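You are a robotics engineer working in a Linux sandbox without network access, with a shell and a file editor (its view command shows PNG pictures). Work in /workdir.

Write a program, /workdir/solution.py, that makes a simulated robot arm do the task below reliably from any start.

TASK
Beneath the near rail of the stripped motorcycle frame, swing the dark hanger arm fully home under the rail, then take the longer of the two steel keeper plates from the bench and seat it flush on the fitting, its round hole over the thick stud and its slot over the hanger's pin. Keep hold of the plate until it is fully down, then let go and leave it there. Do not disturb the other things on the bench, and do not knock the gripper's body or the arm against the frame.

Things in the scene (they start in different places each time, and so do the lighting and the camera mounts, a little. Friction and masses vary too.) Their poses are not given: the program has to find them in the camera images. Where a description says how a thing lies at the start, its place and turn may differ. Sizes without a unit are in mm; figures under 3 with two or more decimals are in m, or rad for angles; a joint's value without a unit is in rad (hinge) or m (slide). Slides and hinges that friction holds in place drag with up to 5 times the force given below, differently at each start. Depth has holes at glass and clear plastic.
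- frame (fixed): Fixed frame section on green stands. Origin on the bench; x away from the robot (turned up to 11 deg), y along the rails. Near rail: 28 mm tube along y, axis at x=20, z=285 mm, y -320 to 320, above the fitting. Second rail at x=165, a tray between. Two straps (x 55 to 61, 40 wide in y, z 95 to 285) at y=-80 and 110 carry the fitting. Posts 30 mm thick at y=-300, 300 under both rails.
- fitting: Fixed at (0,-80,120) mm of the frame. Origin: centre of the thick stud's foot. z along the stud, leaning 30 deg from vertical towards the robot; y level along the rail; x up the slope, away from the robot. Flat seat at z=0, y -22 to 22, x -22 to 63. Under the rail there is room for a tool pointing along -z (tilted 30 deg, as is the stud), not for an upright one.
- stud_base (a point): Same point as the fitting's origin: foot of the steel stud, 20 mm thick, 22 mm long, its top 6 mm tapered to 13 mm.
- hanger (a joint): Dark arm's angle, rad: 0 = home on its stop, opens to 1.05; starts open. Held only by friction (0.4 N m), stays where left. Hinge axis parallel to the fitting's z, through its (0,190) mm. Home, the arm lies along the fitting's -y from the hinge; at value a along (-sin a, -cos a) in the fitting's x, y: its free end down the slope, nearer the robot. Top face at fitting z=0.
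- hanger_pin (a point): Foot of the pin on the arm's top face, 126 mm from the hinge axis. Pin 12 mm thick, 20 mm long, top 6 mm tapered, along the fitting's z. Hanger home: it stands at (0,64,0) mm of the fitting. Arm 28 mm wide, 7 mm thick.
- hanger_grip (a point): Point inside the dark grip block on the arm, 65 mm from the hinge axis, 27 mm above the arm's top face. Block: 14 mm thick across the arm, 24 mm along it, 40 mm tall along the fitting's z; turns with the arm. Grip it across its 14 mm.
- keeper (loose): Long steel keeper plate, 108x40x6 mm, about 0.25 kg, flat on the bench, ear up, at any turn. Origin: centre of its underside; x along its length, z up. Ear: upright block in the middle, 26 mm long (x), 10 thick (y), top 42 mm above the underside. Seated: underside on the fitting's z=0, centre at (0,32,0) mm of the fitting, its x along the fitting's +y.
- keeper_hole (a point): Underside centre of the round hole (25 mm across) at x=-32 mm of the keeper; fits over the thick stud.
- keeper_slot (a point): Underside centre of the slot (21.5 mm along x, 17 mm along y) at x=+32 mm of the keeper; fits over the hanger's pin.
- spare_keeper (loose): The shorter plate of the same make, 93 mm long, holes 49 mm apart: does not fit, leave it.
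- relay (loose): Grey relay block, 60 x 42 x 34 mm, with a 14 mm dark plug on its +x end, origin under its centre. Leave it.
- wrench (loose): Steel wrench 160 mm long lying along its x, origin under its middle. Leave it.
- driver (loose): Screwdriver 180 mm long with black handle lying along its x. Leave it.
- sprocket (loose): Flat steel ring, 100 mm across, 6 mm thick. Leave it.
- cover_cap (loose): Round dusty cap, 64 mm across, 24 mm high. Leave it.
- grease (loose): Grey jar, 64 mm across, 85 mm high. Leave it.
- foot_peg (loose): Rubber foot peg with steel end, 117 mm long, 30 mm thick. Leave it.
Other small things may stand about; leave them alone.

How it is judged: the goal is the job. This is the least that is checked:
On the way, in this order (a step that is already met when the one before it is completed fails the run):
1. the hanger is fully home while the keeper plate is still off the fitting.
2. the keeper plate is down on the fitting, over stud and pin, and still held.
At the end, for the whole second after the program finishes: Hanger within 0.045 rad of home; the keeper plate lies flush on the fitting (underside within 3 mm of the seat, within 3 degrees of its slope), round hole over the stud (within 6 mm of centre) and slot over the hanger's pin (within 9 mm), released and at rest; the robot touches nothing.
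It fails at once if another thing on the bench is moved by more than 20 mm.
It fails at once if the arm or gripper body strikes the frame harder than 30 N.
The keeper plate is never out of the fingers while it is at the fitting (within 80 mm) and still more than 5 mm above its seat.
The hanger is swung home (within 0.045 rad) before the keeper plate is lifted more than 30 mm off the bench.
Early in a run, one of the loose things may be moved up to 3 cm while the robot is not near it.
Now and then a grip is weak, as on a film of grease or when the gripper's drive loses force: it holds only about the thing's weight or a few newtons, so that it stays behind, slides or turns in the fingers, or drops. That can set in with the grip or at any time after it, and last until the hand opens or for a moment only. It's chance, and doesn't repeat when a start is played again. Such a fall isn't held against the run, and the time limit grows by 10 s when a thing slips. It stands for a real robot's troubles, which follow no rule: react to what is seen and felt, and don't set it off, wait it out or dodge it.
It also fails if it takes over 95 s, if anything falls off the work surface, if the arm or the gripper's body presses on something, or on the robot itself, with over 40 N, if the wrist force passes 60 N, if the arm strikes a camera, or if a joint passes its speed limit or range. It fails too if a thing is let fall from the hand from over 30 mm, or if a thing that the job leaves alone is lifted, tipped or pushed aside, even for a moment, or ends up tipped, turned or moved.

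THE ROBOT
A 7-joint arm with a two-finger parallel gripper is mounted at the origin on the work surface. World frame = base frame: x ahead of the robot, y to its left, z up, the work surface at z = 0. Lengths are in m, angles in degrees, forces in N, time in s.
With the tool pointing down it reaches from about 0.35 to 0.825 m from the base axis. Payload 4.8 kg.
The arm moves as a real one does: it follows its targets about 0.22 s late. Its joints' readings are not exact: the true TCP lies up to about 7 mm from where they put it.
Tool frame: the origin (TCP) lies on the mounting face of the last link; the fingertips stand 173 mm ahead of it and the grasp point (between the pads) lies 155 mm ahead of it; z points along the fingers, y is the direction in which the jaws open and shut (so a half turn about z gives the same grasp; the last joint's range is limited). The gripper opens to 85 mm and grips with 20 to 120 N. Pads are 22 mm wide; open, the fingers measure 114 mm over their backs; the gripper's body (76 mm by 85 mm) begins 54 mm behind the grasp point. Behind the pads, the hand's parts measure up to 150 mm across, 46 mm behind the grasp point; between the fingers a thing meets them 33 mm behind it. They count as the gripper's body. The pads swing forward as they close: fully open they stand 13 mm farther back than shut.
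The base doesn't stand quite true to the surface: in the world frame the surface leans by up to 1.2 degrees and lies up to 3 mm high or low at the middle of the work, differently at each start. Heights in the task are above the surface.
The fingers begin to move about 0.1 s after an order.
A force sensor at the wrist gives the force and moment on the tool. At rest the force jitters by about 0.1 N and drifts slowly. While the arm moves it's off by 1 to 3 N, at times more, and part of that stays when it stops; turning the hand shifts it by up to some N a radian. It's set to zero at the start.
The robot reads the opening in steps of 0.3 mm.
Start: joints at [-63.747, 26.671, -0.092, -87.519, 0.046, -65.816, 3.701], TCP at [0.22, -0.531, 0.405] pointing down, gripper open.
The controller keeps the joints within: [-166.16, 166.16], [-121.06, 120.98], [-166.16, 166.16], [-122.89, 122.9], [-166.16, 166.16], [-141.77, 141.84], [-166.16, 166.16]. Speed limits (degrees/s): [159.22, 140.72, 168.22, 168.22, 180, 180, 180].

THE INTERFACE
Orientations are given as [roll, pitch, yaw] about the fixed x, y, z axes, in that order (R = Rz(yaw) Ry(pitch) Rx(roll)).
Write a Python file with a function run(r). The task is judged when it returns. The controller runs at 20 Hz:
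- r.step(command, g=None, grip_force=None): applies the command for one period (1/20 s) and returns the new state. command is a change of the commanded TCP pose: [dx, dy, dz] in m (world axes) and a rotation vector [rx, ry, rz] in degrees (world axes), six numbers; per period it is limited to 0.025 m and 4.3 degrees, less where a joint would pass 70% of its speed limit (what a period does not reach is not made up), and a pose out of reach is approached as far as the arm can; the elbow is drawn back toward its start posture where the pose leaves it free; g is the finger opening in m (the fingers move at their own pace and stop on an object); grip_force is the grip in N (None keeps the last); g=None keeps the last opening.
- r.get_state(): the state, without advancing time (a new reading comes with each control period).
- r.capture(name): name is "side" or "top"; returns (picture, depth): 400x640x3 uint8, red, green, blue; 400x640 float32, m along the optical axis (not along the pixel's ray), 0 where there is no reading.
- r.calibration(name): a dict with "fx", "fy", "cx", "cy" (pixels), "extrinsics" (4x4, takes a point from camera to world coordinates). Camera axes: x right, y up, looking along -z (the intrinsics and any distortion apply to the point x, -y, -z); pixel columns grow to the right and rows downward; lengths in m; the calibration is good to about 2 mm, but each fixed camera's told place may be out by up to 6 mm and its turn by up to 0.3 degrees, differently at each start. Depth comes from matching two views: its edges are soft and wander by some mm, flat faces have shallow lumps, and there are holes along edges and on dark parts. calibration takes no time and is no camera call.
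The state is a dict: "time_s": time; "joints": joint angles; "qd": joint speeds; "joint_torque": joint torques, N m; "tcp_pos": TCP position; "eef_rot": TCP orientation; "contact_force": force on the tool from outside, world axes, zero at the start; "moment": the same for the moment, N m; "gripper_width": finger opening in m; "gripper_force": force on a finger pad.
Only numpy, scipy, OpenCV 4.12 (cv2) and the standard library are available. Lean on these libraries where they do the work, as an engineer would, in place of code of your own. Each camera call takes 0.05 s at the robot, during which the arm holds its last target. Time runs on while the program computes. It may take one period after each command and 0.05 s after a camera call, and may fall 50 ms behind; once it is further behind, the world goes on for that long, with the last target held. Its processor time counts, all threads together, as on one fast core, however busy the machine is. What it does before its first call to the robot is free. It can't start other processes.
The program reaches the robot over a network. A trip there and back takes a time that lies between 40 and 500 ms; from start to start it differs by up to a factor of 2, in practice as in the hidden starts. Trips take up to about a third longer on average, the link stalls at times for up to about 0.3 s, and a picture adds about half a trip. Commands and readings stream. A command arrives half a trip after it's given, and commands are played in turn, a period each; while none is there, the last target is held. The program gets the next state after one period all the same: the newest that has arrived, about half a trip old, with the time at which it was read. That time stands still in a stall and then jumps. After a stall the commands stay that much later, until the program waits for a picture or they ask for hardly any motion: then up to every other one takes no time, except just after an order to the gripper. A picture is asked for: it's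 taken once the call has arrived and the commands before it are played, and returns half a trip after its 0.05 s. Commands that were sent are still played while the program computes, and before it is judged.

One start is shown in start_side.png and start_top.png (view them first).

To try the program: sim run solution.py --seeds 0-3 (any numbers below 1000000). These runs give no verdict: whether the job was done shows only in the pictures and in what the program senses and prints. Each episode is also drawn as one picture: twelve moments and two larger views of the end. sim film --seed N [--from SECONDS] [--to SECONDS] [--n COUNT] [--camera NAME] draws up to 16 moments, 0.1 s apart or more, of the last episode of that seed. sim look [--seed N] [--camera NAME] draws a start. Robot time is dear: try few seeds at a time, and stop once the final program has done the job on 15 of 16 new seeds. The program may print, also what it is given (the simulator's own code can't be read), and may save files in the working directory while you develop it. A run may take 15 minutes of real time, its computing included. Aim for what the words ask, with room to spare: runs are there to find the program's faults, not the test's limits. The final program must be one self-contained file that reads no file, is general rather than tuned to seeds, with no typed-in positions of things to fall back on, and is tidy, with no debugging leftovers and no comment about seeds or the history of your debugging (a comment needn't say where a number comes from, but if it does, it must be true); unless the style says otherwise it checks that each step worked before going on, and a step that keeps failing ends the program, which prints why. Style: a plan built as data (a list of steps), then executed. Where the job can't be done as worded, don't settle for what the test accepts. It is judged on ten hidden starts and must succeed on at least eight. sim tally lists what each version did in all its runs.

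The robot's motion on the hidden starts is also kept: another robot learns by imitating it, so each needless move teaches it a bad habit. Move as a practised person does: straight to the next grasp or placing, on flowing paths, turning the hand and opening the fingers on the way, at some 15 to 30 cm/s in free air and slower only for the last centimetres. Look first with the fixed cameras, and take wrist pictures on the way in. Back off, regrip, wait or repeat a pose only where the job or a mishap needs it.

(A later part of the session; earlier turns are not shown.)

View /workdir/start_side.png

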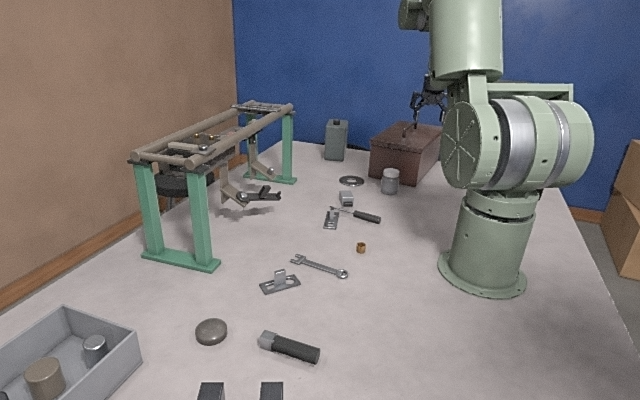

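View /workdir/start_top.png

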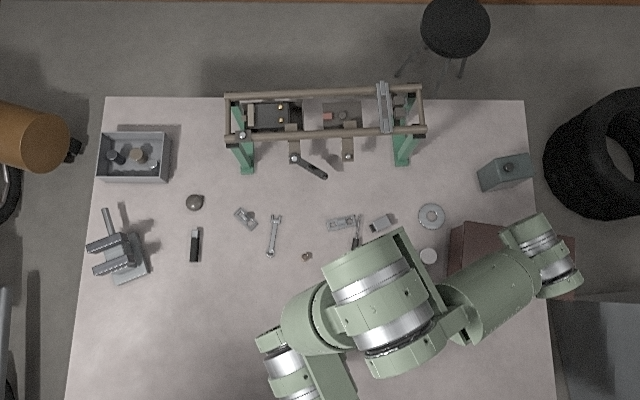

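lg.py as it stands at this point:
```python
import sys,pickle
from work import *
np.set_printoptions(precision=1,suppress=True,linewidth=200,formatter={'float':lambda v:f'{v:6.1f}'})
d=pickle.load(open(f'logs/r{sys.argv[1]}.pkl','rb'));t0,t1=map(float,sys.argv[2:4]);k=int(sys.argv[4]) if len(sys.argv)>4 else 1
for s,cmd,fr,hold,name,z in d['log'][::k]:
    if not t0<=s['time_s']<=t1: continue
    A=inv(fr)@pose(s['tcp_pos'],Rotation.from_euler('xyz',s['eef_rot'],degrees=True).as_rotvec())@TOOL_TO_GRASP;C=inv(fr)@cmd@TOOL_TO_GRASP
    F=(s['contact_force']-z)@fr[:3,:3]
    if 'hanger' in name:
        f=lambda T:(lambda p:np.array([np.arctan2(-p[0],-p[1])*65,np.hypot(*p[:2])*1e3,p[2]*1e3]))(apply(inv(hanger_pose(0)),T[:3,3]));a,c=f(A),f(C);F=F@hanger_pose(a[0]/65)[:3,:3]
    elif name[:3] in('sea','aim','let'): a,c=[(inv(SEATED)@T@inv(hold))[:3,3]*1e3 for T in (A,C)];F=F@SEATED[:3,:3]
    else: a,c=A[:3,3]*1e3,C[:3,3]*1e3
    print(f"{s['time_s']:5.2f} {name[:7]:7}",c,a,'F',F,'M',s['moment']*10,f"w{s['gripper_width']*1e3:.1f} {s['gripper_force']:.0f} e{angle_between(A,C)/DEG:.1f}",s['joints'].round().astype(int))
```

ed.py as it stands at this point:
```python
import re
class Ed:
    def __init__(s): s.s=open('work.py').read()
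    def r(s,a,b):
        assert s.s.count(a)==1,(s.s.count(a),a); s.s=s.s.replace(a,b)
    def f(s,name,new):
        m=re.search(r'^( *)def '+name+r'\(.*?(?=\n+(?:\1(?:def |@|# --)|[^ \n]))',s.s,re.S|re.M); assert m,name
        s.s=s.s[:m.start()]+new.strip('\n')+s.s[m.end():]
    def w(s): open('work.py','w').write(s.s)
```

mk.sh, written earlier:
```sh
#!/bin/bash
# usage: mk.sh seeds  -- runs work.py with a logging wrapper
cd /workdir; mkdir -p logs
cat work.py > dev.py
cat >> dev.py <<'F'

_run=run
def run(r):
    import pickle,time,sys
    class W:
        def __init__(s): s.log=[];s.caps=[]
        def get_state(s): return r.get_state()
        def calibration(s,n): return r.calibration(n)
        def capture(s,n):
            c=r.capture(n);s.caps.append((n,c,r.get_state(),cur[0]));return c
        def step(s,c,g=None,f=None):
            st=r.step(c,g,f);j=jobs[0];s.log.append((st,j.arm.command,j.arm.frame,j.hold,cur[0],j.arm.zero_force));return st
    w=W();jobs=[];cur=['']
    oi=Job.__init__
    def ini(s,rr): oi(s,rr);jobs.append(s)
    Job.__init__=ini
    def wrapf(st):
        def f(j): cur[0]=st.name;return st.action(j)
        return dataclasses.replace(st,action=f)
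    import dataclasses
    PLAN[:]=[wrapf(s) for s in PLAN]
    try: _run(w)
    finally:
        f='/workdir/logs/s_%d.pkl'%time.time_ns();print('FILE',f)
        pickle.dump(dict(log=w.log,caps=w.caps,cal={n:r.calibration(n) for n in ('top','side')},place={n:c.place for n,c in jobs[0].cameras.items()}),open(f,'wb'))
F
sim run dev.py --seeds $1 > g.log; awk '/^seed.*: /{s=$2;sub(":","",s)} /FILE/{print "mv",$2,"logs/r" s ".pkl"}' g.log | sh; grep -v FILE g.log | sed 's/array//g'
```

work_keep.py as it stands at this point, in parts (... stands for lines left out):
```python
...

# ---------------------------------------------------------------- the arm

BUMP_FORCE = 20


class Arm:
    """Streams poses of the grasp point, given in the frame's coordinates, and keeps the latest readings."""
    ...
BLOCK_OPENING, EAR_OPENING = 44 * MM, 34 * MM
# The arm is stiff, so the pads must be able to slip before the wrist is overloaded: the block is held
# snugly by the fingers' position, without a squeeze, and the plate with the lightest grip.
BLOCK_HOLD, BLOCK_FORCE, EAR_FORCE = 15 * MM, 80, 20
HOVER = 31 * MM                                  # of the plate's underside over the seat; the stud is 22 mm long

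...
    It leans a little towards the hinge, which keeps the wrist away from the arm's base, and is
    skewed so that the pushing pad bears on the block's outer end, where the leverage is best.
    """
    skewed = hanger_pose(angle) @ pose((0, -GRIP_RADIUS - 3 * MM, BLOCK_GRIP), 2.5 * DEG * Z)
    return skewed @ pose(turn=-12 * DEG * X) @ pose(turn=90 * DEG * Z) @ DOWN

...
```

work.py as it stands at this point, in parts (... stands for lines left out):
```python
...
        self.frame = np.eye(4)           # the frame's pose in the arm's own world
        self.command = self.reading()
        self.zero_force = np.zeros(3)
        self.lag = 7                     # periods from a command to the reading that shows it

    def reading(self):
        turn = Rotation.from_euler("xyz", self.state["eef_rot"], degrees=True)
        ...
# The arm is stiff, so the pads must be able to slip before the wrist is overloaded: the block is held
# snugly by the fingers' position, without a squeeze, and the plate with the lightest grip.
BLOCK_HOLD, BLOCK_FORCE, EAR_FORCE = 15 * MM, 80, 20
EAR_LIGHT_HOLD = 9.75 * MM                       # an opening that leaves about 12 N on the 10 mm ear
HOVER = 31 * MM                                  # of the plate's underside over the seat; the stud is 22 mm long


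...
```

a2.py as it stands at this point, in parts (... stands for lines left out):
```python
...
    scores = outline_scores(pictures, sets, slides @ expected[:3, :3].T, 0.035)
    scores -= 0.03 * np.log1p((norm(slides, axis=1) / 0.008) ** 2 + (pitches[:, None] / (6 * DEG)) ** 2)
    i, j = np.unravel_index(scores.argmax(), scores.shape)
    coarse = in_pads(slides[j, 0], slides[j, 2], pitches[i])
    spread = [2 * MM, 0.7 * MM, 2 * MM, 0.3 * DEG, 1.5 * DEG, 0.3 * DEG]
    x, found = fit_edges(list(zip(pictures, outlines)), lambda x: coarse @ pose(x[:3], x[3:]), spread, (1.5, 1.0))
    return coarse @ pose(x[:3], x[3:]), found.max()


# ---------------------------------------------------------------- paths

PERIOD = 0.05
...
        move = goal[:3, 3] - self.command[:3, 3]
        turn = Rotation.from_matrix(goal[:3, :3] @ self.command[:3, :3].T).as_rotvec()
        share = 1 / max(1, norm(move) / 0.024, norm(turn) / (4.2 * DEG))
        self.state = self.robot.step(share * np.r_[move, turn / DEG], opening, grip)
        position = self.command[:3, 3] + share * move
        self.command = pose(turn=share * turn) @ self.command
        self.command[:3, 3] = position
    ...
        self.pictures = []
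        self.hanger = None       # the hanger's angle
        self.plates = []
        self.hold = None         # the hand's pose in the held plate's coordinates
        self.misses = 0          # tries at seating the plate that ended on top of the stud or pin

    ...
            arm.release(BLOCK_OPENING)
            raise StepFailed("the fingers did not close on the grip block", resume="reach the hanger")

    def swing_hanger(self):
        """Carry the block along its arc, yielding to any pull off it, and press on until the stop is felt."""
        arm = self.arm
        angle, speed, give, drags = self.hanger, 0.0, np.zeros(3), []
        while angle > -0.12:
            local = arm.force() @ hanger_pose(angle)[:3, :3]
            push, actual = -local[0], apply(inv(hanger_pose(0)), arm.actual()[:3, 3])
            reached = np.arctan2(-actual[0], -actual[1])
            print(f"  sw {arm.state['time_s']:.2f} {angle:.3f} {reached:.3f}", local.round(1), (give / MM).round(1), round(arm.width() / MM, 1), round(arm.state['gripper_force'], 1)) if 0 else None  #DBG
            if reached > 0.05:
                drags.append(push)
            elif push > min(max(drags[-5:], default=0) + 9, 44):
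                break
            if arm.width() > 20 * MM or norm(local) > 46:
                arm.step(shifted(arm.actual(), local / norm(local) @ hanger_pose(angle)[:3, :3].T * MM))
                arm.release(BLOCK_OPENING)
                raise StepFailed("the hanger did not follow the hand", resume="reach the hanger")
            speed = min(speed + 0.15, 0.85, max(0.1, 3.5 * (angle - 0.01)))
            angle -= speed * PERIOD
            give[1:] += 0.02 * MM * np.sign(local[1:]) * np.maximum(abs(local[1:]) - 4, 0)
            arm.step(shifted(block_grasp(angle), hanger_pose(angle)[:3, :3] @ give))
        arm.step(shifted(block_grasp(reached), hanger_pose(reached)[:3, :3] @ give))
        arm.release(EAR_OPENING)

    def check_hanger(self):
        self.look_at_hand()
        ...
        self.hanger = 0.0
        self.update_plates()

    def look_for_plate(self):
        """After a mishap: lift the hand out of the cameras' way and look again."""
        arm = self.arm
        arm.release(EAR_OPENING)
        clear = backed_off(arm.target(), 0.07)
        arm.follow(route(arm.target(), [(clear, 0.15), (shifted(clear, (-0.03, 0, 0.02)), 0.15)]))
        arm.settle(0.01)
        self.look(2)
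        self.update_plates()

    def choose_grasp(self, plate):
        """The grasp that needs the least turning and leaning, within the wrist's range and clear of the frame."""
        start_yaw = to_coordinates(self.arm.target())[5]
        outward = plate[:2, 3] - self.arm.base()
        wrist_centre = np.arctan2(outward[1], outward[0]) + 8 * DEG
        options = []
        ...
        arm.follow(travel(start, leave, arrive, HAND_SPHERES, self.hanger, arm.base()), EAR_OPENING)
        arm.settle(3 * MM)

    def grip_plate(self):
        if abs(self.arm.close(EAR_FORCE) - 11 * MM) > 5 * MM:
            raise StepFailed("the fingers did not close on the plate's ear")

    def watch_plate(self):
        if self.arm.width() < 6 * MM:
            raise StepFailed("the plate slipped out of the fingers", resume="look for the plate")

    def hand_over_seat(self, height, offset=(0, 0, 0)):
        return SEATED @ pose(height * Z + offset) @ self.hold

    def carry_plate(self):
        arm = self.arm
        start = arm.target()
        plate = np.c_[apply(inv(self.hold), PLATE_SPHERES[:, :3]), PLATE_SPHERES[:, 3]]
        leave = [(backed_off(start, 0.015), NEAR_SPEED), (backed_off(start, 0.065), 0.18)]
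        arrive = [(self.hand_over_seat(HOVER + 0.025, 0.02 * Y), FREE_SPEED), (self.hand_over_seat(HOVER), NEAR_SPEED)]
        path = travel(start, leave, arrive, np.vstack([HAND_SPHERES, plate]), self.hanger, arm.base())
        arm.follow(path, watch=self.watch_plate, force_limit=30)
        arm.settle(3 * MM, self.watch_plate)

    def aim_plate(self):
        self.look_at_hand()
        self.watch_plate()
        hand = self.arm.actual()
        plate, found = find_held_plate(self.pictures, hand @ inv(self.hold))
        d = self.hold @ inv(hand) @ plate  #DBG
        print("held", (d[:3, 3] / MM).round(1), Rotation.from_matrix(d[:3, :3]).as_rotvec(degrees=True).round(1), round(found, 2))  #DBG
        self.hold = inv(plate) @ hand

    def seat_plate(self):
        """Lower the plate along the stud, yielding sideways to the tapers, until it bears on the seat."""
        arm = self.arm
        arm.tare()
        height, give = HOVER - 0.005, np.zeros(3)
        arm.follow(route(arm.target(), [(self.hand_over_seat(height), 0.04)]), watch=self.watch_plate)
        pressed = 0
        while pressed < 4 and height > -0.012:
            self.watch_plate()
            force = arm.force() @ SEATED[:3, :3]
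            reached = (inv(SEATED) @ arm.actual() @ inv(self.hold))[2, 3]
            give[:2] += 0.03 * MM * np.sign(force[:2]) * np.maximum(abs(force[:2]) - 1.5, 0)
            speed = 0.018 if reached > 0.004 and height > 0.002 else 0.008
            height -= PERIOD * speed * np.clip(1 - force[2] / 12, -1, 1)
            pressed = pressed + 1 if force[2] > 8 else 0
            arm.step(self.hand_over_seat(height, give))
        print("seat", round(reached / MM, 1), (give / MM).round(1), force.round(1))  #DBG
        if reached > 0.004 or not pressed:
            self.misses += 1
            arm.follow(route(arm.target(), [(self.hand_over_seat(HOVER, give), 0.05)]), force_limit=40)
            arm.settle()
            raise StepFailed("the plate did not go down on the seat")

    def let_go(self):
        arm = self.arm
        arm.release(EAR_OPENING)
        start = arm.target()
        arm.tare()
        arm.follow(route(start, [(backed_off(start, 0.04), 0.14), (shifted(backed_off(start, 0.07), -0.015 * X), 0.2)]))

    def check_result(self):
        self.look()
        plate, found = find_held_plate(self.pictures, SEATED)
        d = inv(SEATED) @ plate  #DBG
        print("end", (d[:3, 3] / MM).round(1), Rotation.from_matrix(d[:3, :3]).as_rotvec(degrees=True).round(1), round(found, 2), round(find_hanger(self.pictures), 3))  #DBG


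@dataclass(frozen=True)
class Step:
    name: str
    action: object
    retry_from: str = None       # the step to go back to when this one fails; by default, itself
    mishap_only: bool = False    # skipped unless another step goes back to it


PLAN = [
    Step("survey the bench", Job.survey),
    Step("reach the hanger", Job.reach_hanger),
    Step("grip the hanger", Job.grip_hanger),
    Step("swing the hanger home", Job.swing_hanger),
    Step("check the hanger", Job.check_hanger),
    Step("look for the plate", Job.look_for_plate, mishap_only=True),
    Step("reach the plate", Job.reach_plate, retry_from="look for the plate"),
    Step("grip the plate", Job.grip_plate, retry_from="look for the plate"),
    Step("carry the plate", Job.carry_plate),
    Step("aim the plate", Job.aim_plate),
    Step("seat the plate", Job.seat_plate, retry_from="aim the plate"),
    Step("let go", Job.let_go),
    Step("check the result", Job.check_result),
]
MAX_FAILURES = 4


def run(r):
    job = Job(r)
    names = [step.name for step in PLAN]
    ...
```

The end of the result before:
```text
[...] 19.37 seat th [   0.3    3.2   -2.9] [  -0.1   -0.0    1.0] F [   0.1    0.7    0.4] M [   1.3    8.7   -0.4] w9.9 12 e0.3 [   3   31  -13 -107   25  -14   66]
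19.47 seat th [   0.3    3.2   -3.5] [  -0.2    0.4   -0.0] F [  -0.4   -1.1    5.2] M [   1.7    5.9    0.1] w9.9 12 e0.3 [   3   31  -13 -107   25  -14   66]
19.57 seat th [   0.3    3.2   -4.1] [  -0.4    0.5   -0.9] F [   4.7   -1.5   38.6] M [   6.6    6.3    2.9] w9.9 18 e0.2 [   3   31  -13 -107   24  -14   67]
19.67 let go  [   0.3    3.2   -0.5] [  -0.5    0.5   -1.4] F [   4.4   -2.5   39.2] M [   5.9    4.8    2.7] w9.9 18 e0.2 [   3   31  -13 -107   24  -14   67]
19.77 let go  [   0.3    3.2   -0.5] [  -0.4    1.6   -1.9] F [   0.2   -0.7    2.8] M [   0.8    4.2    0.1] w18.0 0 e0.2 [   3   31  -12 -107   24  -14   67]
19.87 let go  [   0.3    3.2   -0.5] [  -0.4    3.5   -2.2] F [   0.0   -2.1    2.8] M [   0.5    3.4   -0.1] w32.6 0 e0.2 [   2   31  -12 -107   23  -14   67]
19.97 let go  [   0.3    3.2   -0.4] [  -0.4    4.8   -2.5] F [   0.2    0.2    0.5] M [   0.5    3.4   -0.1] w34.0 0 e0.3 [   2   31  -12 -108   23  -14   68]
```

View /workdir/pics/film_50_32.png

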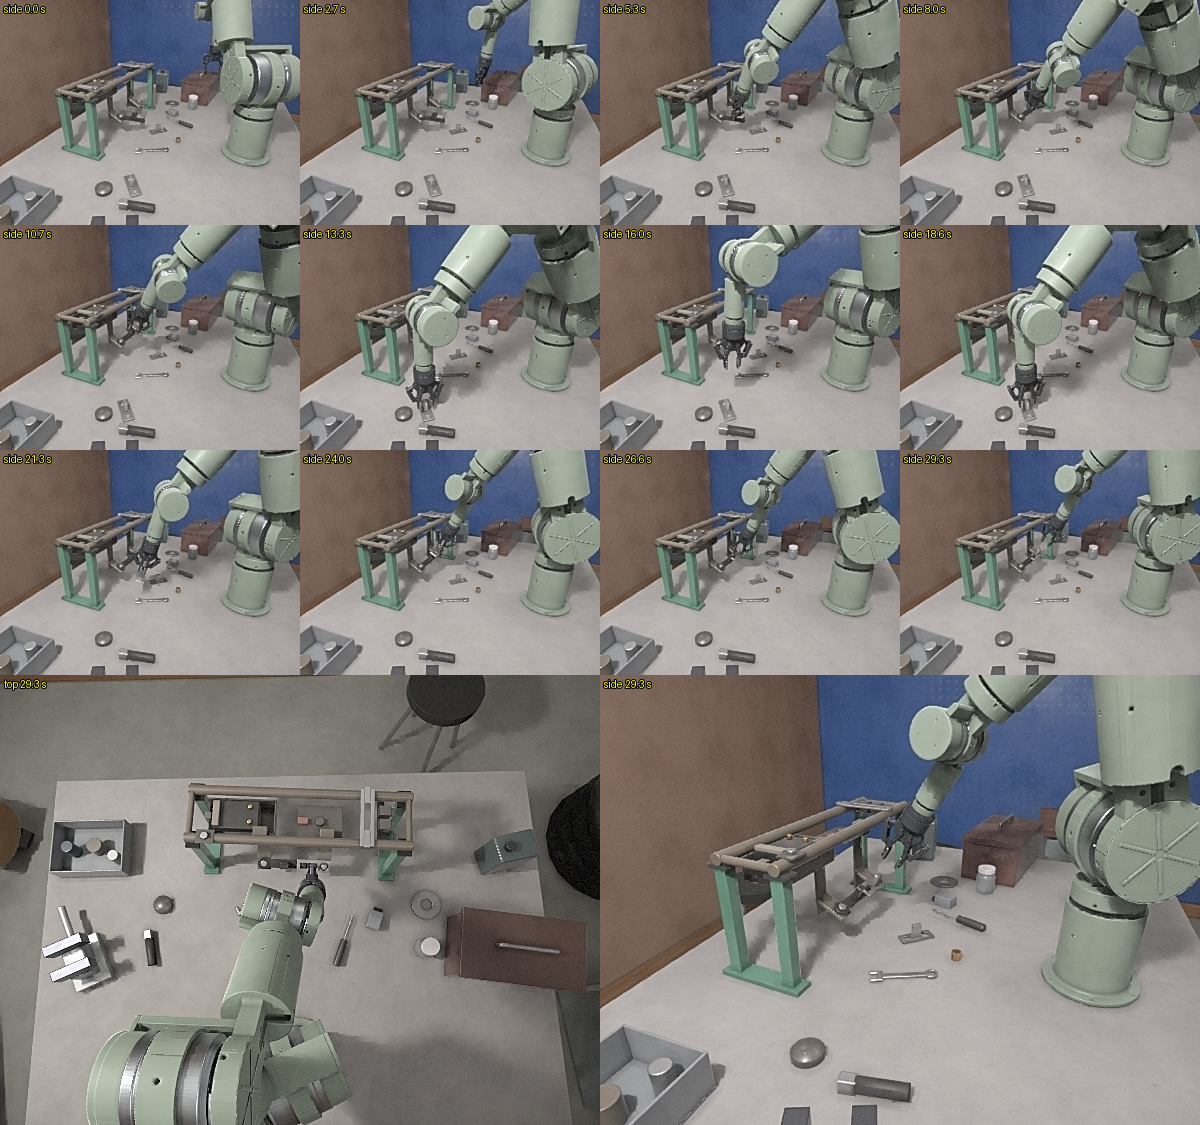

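```bash
cd /workdir; python3 lg.py 30 7.2 8.1; python3 lg.py 33 7.1 7.9; python3 - <<'E'
from ed import *
e=Ed()
e.r("BLOCK_HOLD, BLOCK_FORCE, EAR_FORCE = 15 * MM, 80, 20","BLOCK_HOLD, BLOCK_FORCE, EAR_FORCE = 16.5 * MM, 80, 20\nBLOCK_PLAY = 0.015                               # the angle by which the block trails the hand that pushes it")
e.r("2.5 * DEG * Z)","1.5 * DEG * Z)")
e.r("EAR_LIGHT_HOLD = 9.75 * MM                       # an opening that leaves about 12 N on the 10 mm ear\nHOVER = 31 * MM ","EAR_CLOSE_TO, EAR_EASE_TO = 9.55 * MM, 9.8 * MM  # openings that leave about 10 N on the ear, from open and from shut\nHOVER = 38 * MM ")
e.r('''        self.state = self.robot.step(share * np.r_[move, turn / DEG], opening, grip)
''','''        before = self.state["time_s"]
        self.state = self.robot.step(share * np.r_[move, turn / DEG], opening, grip)
        self.fresh = self.state["time_s"] > before
''')
e.r("        self.lag = 7                     # periods from a command to the reading that shows it\n","        self.fresh = True                # false while the link stalls\n")
e.r("BUMP_FORCE = 20\n","BUMP_FORCE = 20\nLAG = 7                                  # periods from a command to the reading that shows it\n")
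e.f('swing_hanger','''
    def swing_hanger(self):
        """Carry the block along its arc, and creep the last bit until the stop is felt."""
        arm = self.arm
        angles, speed, drags = [self.hanger] * LAG, 0.0, [0.0]
        while True:
            x, y, _ = apply(inv(hanger_pose(0)), arm.actual()[:3, 3])
            reached = np.arctan2(-x, -y) + BLOCK_PLAY
            push = -arm.force() @ hanger_pose(reached)[:3, 0]
            if reached > 0.025:
                drags.append(push)
            elif push > np.percentile(drags[-30:], 75) + 4 or reached < -0.025:
                break
            if norm(arm.force()) > 45 or arm.width() > BLOCK_HOLD + 6 * MM or angles[-1] < -0.18:
                break
            remaining = reached + angles[-1] - angles[-LAG]
            speed = min(speed + 0.15, 0.85, max(0.05, 3.5 * (remaining - 0.01)))
            if arm.fresh or speed > 0.2:
                angles.append(angles[-1] - speed * PERIOD)
            arm.step(block_grasp(angles[-1]))
        print("swing", round(reached, 3), round(angles[-1], 3), round(push, 1), round(np.percentile(drags[-30:], 75), 1))  #DBG
        arm.step(block_grasp(reached - BLOCK_PLAY), EAR_OPENING)
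        arm.release(EAR_OPENING)
''')
e.f('look_for_plate','''
    def look_for_plate(self):
        """After a mishap: lift the hand out of the cameras' way and look again."""
        arm = self.arm
        arm.release(EAR_OPENING)
        start = arm.target()
        if start[2, 3] < 0.1 or clearance([start], HAND_SPHERES, self.hanger) < 0.02:
            arm.follow(route(start, [(backed_off(start, 0.07), 0.18)]), touching=12)
        elif not any(plate.long > 0 for plate in self.plates):
            arm.follow(route(start, [(shifted(start, (-0.04, 0, 0.04)), 0.18)]))
        self.look(2)
        self.update_plates()
        self.keeper()
''')
e.f('grip_plate','''
    def grip_softly(self, plate):
        """Close on the ear with the arm at rest, so that the plate is not pressed on what it lies on."""
        arm = self.arm
        arm.step(shifted(arm.target(), (arm.actual()[2, 3] - arm.target()[2, 3] + 0.5 * MM) * Z))
        arm.close(EAR_CLOSE_TO, EAR_FORCE)
        if arm.state["gripper_force"] < 2 or arm.width() > 16 * MM:
            raise StepFailed("the fingers did not close on the plate's ear")
        self.hold[[0, 2], 3] = (inv(plate) @ arm.actual())[[0, 2], 3]

    def grip_plate(self):
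        self.grip_softly(self.keeper().pose())
''')
e.f('watch_plate','''
    def watch_plate(self):
        """Fail if the fingers have become empty, and expect the plate below where they last held it."""
        self.slack = self.slack + 1 if self.arm.state["gripper_force"] < 0.3 else 0
        if self.arm.width() > 6 * MM and self.slack < 8:
            return
        T, keeper = self.arm.actual() @ inv(self.hold), self.keeper()
        keeper.place = np.array([T[0, 3], T[1, 3], np.arctan2(T[1, 0], T[0, 0])])
        keeper.heading, keeper.weight, self.slack = min(abs(keeper.heading), 15), 0.0, 0
        at_fitting = norm(T[:3, 3] - SEATED[:3, 3]) < 0.07
        raise StepFailed("the plate slipped out of the fingers",
                         resume="regrip at the fitting" if at_fitting else "look for the plate")
''')
e.s=re.sub(r'    def plate_lost.*?plate"\)\n\n','',e.s,1,re.S)
e.r("        self.hold = None  ","        self.slack = 0           # periods for which the pads have felt nothing\n        self.hold = None  ")
e.f('carry_plate','''
    def carry_plate(self):
        arm = self.arm
        start = arm.target()
        plate = np.c_[apply(inv(self.hold), PLATE_SPHERES[:, :3]), PLATE_SPHERES[:, 3]]
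        leave = [(backed_off(start, 0.015), NEAR_SPEED), (backed_off(start, 0.065), 0.18)]
        arrive = [(self.hand_over_seat(HOVER + 0.02, 0.02 * Y), FREE_SPEED), (self.hand_over_seat(HOVER), NEAR_SPEED)]
        path = travel(start, leave, arrive, np.vstack([HAND_SPHERES, plate]), self.hanger, arm.base())
        arm.follow(path[:LAG], touching=LAG)
        arm.follow(path[LAG:], 0.0, watch=self.watch_plate, touching=LAG)
        arm.settle(3 * MM, self.watch_plate)
''')
e.r('''    coarse = in_pads(slides[j, 0], slides[j, 2], pitches[i])
    spread = [2 * MM, 0.7 * MM, 2 * MM, 0.3 * DEG, 1.5 * DEG, 0.3 * DEG]
''','''    turned = abs(pitches[i]) > 4 * DEG
    coarse = in_pads(slides[j, 0], slides[j, 2], pitches[i] * turned)
    spread = [2 * MM, 0.7 * MM, 2 * MM, 0.3 * DEG, (1.5 if turned else 0.25) * DEG, 0.3 * DEG]
''')
e.r('''# ---------------------------------------------------------------- paths''','''def heading_in_hand(pictures, plate):
    """Above zero if the openings of the plate at this pose show better as they are than end for end."""
    sets = []
    for picture in pictures:
        both = []
        for T in (plate, plate @ pose(turn=np.pi * Z)):
            edges = np.vstack([outline_edges(o, 2 * MM) for o in plate_openings(LONG)])
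            both.append(apply(T, edges))
        sets.append(np.array(both))
    moves = np.mgrid[-1:2, -1:2, 0:1].reshape(3, -1).T * MM @ plate[:3, :3].T
    print("heading", [np.round(-np.diff(outline_scores([p], [s], moves, 0.02).max(1)), 3) for p, s in zip(pictures, sets)])  #DBG
    ahead, reverse = outline_scores(pictures, sets, moves, 0.02).max(1)
    return ahead - reverse


# ---------------------------------------------------------------- paths''')
e.r('''        self.hold = inv(plate) @ hand
''','''        self.hold = inv(plate) @ hand
        heading_in_hand(self.pictures, plate)
''')
e.f('seat_plate','''
    def seat_plate(self):
        """Lower the plate along the stud, keeping it centred and yielding to the tapers, until it bears on the seat."""
        arm = self.arm
        arm.tare()
        height, trim, stalled, waited = min(STUD_LENGTH + 0.008, self.height()), np.zeros(3), 0, 0
        lead_in = route(arm.target(), [(self.hand_over_seat(height), 0.04), (self.hand_over_seat(height - 0.004), 0.02)])
        lead_in = lead_in[:-5] if height > STUD_LENGTH else []
        arm.follow(lead_in, EAR_EASE_TO, watch=self.watch_plate)
        height = (inv(SEATED) @ arm.target() @ inv(self.hold))[2, 3]
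        while stalled < 12:
            self.watch_plate()
            force = arm.force() @ SEATED[:3, :3]
            *aside, reached = (inv(SEATED) @ arm.actual() @ inv(self.hold))[:3, 3]
            if reached < 2 * MM and force[2] > 8:
                arm.step(self.hand_over_seat(reached, trim), EAR_OPENING)
                print("seat", round(reached / MM, 1), (trim / MM).round(1), force.round(1))  #DBG
                return
            if reached < -4 * MM or height < -0.012:
                break
            if norm(force[:2]) > 4:
                trim[:2] += PERIOD * 0.004 * force[:2] / norm(force[:2])
            elif force[2] < 4:
                trim[:2] -= PERIOD * 0.6 * np.array(aside)
            if force[2] > 12:
                height, stalled = max(height, reached), stalled + 1
            elif abs(height - STUD_LENGTH) < 3 * MM and norm(aside) > 3 * MM and waited < 16:
                waited += 1
            elif arm.fresh:
                speed = np.interp(height / MM, (0, 4, 12, 15, 22, 26), (0.007, 0.024, 0.024, 0.014, 0.014, 0.022))
                height -= PERIOD * (speed if force[2] < 6 else 0.005)
            arm.step(self.hand_over_seat(height, trim))
        for _ in range(LAG):
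            arm.step(self.hand_over_seat(reached + MM, trim))
        self.measure_hold()
        if self.height() > 2.5 * MM:
            self.lift_off()
            raise StepFailed("the plate did not go down on the seat")

    def lift_off(self):
        arm = self.arm
        path = route(arm.target(), [(shifted(arm.target(), (HOVER - self.height()) * FITTING[:3, 2]), 0.06)])
        arm.follow(path[:LAG], touching=LAG)
        arm.follow(path[LAG:], 0.0, watch=self.watch_plate, touching=len(path))
        arm.settle(3 * MM, self.watch_plate)

    def regrip_plate(self):
        """After a mishap: take the plate by its ear where it has come to lie on the fitting."""
        arm = self.arm
        arm.release(EAR_OPENING)
        arm.settle(3 * MM)
        self.look_at_hand()
        plate, found = max((find_held_plate(self.pictures, SEATED @ pose(z * Z)) for z in (0, 0.014)), key=lambda f: f[1])
        if found < PLATE_SEEN:
            raise StepFailed("the plate is not on the fitting", resume="look for the plate")
        self.hold[:3, 3] = EAR_GRIP * Z
        goal = plate @ self.hold
        arm.tare()
        arm.follow(route(arm.target(), [(backed_off(goal, 0.015), NEAR_SPEED), (goal, 0.05)]))
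        arm.settle()
        self.grip_softly(plate)
        if self.height() > 2.5 * MM:
            self.lift_off()
''')
e.r("HOVER = 38 * MM                                  # of the plate's underside over the seat; the stud is 22 mm long","STUD_LENGTH = 22 * MM\nHOVER = STUD_LENGTH + 16 * MM                    # height over the seat at which the held plate is looked at\nPLATE_SEEN = 0.45                                # share of a plate's edges that must be found")
e.f('check_result','''
    def check_result(self):
        self.look()
        plate, found = find_held_plate(self.pictures, SEATED)
        d = inv(SEATED) @ plate  #DBG
        print("end", (d[:3, 3] / MM).round(1), Rotation.from_matrix(d[:3, :3]).as_rotvec(degrees=True).round(1), round(found, 2), round(find_hanger(self.pictures), 3))  #DBG
        if found < PLATE_SEEN or (inv(SEATED) @ plate)[2, 3] > 4 * MM or angle_between(plate, SEATED) > 7 * DEG:
            raise StepFailed("the plate does not lie flush on the fitting", resume="regrip at the fitting")
''')
e.r('''    Step("aim the plate"''','''    Step("regrip at the fitting", Job.regrip_plate, mishap_only=True),
    Step("aim the plate"''')
e.w()
E
./mk.sh 34-37 | grep -v '^    \[\|drawn\|printed'
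```

```text
 7.21 swing t [   0.5   68.0   31.0] [   5.7   67.5   31.7] F [ -10.0    9.9    4.0] M [  19.1   22.6    4.2] w15.0 10 e2.1 [  40   38  -32 -117  -21   -3  -50]
 7.26 swing t [   0.1   68.0   31.0] [   5.1   67.5   31.7] F [  -9.7   10.0    4.4] M [  19.0   22.9    4.2] w15.0 10 e2.0 [  40   39  -32 -117  -21   -3  -50]
 7.31 swing t [  -0.2   68.0   31.0] [   4.6   67.5   31.7] F [  -9.4   10.3    5.6] M [  19.2   22.8    4.3] w15.0 10 e1.8 [  40   39  -32 -117  -20   -3  -51]
 7.37 swing t [  -0.4   68.0   31.0] [   4.0   67.5   31.7] F [  -9.1   11.1    7.0] M [  19.5   22.6    4.5] w15.0 10 e1.5 [  40   39  -32 -116  -20   -3  -52]
 7.41 swing t [  -0.6   68.0   31.0] [   3.7   67.5   31.7] F [  -8.8   11.0    7.6] M [  19.6   22.6    4.5] w15.0 10 e1.3 [  40   39  -32 -116  -20   -3  -53]
 7.46 swing t [  -0.7   68.0   31.0] [   3.3   67.5   31.7] F [  -8.9   11.0    7.9] M [  19.5   22.8    4.3] w15.0 11 e1.1 [  40   39  -32 -116  -19   -3  -53]
 7.52 swing t [  -0.9   68.0   31.0] [   2.9   67.5   31.7] F [  -9.1   10.8    7.5] M [  19.3   22.7    4.4] w15.0 11 e1.0 [  40   39  -32 -116  -19   -3  -54]
 7.56 swing t [  -1.1   68.0   31.0] [   2.7   67.5   31.7] F [  -8.9   10.9    7.8] M [  19.2   22.8    4.3] w15.0 11 e0.9 [  40   39  -32 -116  -18   -3  -55]
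 7.62 swing t [  -1.2   68.0   31.0] [   2.4   67.5   31.7] F [  -9.3   10.6    7.2] M [  18.4   23.1    3.7] w15.0 10 e0.8 [  40   39  -32 -116  -18   -3  -55]
 7.66 swing t [  -1.3   68.0   31.0] [   2.2   67.5   31.7] F [  -9.3   10.4    6.4] M [  18.0   23.2    3.6] w15.0 10 e0.8 [  40   39  -32 -116  -18   -3  -56]
 7.72 swing t [  -1.5   68.0   31.0] [   2.0   67.5   31.7] F [  -9.6    9.7    6.1] M [  17.4   23.6    3.3] w15.0 10 e0.7 [  40   39  -32 -116  -17   -3  -56]
 7.77 swing t [  -1.6   68.0   31.0] [   1.8   67.5   31.7] F [  -9.6    9.4    6.2] M [  16.7   24.1    2.9] w15.0 10 e0.7 [  41   39  -33 -116  -17   -3  -57]
 7.82 swing t [  -1.8   68.0   31.0] [   1.5   67.5   31.7] F [  -9.8    9.1    6.3] M [  16.1   24.5    2.6] w15.0 9 e0.7 [  41   39  -33 -116  -16   -3  -58]
 7.86 swing t [  -1.9   68.0   31.0] [   1.4   67.5   31.7] F [ -10.2    9.1    6.7] M [  15.8   25.7    2.2] w15.0 9 e0.7 [  41   39  -33 -116  -16   -3  -58]
 7.91 swing t [  -2.1   68.0   31.0] [   1.3   67.5   31.7] F [ -14.3   10.1    9.5] M [  17.0   32.6    0.9] w15.0 11 e0.7 [  41   39  -33 -116  -15   -3  -58]
 7.97 swing t [  -2.2   68.0   31.0] [   1.3   67.5   31.7] F [ -14.4   10.5   12.3] M [  16.9   32.8    0.2] w15.0 12 e0.7 [  41   39  -33 -116  -15   -3  -59]
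 8.02 swing t [   2.0   68.0   31.0] [   1.3   67.5   31.7] F [ -16.5   10.8   14.0] M [  17.3   36.8   -0.9] w15.0 14 e3.2 [  41   39  -33 -116  -15   -3  -60]
 8.07 swing t [   2.0   68.0   31.0] [   1.3   67.5   31.6] F [ -16.5    7.3   17.0] M [  10.4   37.4   -4.2] w15.0 12 e3.0 [  41   39  -33 -116  -14   -3  -60]
 7.12 swing t [  -1.3   68.0   31.0] [   2.4   67.8   31.1] F [ -13.8    4.2   -1.2] M [  14.9   26.5   -1.7] w15.0 7 e1.6 [  29   38  -25 -112  -34   -9  -39]
 7.17 swing t [  -1.4   68.0   31.0] [   2.1   67.8   31.0] F [ -13.7    5.1    1.5] M [  15.0   26.4   -1.7] w15.0 8 e1.4 [  29   38  -25 -112  -33   -9  -40]
 7.22 swing t [  -1.6   68.0   31.0] [   1.8   67.8   31.0] F [ -13.3    5.5    4.9] M [  14.5   26.4   -2.0] w15.0 8 e1.2 [  30   39  -25 -112  -33   -9  -40]
 7.27 swing t [  -1.7   68.0   31.0] [   1.5   67.8   31.0] F [ -13.3    6.0    6.9] M [  14.1   26.6   -2.3] w15.0 8 e1.1 [  30   39  -25 -112  -32   -9  -41]
 7.32 swing t [  -1.9   68.0   31.0] [   1.2   67.8   31.0] F [ -13.6    5.7    7.2] M [  13.8   26.6   -2.4] w15.0 8 e1.1 [  30   39  -26 -112  -32   -9  -42]
 7.37 swing t [  -2.0   68.0   31.0] [   1.0   67.8   31.0] F [ -13.5    5.6    6.8] M [  13.7   26.7   -2.4] w15.0 8 e1.0 [  30   39  -26 -112  -32   -9  -42]
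 7.42 swing t [  -2.2   68.0   31.0] [   0.8   67.8   31.0] F [ -13.5    5.4    6.1] M [  13.6   26.7   -2.5] w15.0 8 e1.0 [  30   39  -26 -112  -31   -9  -43]
 7.47 swing t [  -2.3   68.0   31.0] [   0.7   67.8   31.0] F [ -15.6    6.4    6.0] M [  15.5   29.8   -2.6] w15.0 8 e1.0 [  30   39  -26 -112  -31   -9  -43]
 7.52 swing t [  -2.5   68.0   31.0] [   0.7   67.8   31.0] F [ -16.0    6.6    7.4] M [  15.7   30.6   -3.0] w15.0 9 e1.0 [  30   39  -26 -111  -30   -9  -44]
 7.57 swing t [  -2.6   68.0   31.0] [   0.7   67.8   31.0] F [ -16.5    6.9    9.0] M [  16.3   31.8   -3.5] w15.0 10 e1.0 [  30   39  -26 -111  -30   -9  -44]
 7.62 swing t [  -2.8   68.0   31.0] [   0.7   67.8   31.0] F [ -17.8    7.4    9.8] M [  17.8   34.1   -3.7] w15.0 12 e1.0 [  30   39  -26 -111  -29   -9  -45]
 7.67 swing t [  -2.9   68.0   31.0] [   0.7   67.8   31.0] F [ -18.5    7.8   10.7] M [  18.2   35.3   -4.2] w15.0 13 e1.0 [  31   39  -26 -111  -29   -9  -45]
 7.72 swing t [   1.3   68.0   31.0] [   0.7   67.8   31.0] F [ -19.4    8.3   11.8] M [  19.1   36.9   -4.5] w15.0 14 e2.9 [  31   39  -26 -111  -28   -9  -46]
 7.77 swing t [   1.3   68.0   31.0] [   0.6   67.8   31.0] F [ -20.4    8.9   12.7] M [  20.0   38.4   -4.9] w15.0 15 e3.1 [  31   39  -27 -111  -28   -9  -46]
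 7.82 swing t [   1.3   68.0   31.0] [   0.6   67.8   31.0] F [ -21.2    9.8   13.5] M [  21.4   40.0   -5.0] w15.0 16 e3.2 [  31   39  -27 -111  -28   -9  -47]
 7.87 swing t [   1.3   68.0   31.0] [   0.6   67.8   30.9] F [ -21.5    9.1   15.1] M [  20.3   40.6   -6.1] w15.0 17 e3.3 [  31   39  -27 -111  -27   -9  -47]
seed 34: ran (22.35 s, 0.9 s of it while the program computed)
  peaks (forces smoothed over 0.04 s; joint_speed as a share of its limit): {'wrist_N': 26.87, 'joint_speed': 0.67}
    frame [ 0.586  0.026 -0.003] hanger 0.69
    plates [(([-46.3, 200.7,   1.5]), 220, 37), (([-157.1, -227.2,   78.7]), -230, 15)]
    hand [-1.9  5.2  1.2] 0.89
    swing 0.018 -0.055 19.2 14.7
    hand [0.8 1.1 0.8] 0.89
    hanger 0.007
    plates [(([-64.4, 212.2,   1.1]), 401, 61), (([-157.1, -227.2,   78.7]), -230, 15)]
    grasp 0 0.0 0.0 0.014
    hand [-0.1 -1.1  0.4] 0.74
    held [ 1.5 -0.6  1. ] [-0.   0.1 -0. ] 0.69
    heading [([0.002]), ([0.051])]
    seat -0.1 [-0.1 -0.3  0. ] [ 4.4  3.5 29.1]
    end [-1.4  2.4  0.3] [ 0.  -1.4 -0. ] 0.81 -0.006
    The hanger is home and the plate is seated.
seed 35: ran (20.57 s, 0.89 s of it while the program computed)
  peaks (forces smoothed over 0.04 s; joint_speed as a share of its limit): {'wrist_N': 25.38, 'joint_speed': 0.44}
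    frame [ 0.62  -0.086 -0.002] hanger 0.505
    plates [(([-170.1,    5.8,  101.8]), 88, 24), (([-212.1, -120.2,  157.6]), -186, 5)]
    hand [4.3 1.9 0.2] 1.0
    swing 0.004 -0.081 15.8 11.2
    hand [ 0.1  0.9 -1.2] 0.88
    hanger 0.006
    plates [(([-151.7,   -3.4,  101.8]), 171, 42), (([-212.1, -120.2,  157.6]), -186, 5)]
    grasp 0 0.0 0.0 0.014
    hand [ 0.1 -3.8  0. ] 0.91
    held [3.4 0.7 0.6] [-0.  -0.  -0.2] 0.73
    heading [([-0.]), ([-0.007])]
    seat -0.1 [-0.5  0.6  0. ] [ 4.8  1.7 25.8]
    end [1.  2.8 1.1] [ 0.  -0.   0.9] 0.71 0.005
    The hanger is home and the plate is seated.
seed 36: ran (21.52 s, 0.99 s of it while the program computed)
  peaks (forces smoothed over 0.04 s; joint_speed as a share of its limit): {'wrist_N': 44.54, 'joint_speed': 0.6}
    frame [ 0.55  -0.126  0.004] hanger 0.807
    plates [(([-94.6, 118.1, 107. ]), 82, -30), (([-169.7, -105.2,   49.2]), -169, 16)]
    hand [1.4 2.7 3.9] 0.84
    swing 0.007 -0.088 22.7 11.0
    hand [ 0.5 -1.  -1.1] 0.84
    hanger 0.006
    plates [(([-92.3,  98.5, 106.2]), 116, -47), (([-169.7, -105.2,   49.2]), -169, 16)]
    grasp 1 -21.0 6.0 0.014
    hand [ 1.1 -0.9  2.9] 0.91
    held [5.5 1.2 3.7] [ 0.1 -0.   1. ] 0.89
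    heading [([0.062]), ([0.012])]
    seat 1.4 [1.8 1.5 0. ] [ 0.3 -5.2 30.6]
    end [-0.5  2.4 -1.1] [0.  0.  1.6] 0.75 0.0
    The hanger is home and the plate is seated.
seed 37: ran (21.27 s, 0.68 s of it while the program computed)
  peaks (forces smoothed over 0.04 s; joint_speed as a share of its limit): {'wrist_N': 20.57, 'joint_speed': 0.59}
    frame [ 0.611 -0.064  0.001] hanger 0.621
    plates [(([-142. ,  -88.5,   58.3]), 102, -24), (([-183.4,  101.6,   86.6]), -266, 16)]
    hand [5.8 5.8 3.3] 1.0
    swing 0.018 -0.102 14.6 10.5
    hand [ 0.4  0.3 -1.4] 0.54
    hanger 0.01
    plates [(([-163. ,  -98.4,   58.6]), 214, -53), (([-183.4,  101.6,   86.6]), -266, 16)]
    grasp 1 0.0 0.0 0.014
    hand [ 1.5 -1.8  1.1] 0.77
    held [ 17.5   0.4 -14.1] [  0.2 -25.1   0.1] 0.71
    heading [([-0.]), ([0.027])]
    seat the plate: the hand is not in the pictures
    aim the plate: the hand is not in the pictures
    aim the plate: the hand is not in the pictures
    aim the plate: the hand is not in the pictures
    aim the plate: the hand is not in the pictures
    Stopping: 'aim the plate' keeps failing.
4 run
<stdin>:77: DeprecationWarning: 'count' is passed as positional argument
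```

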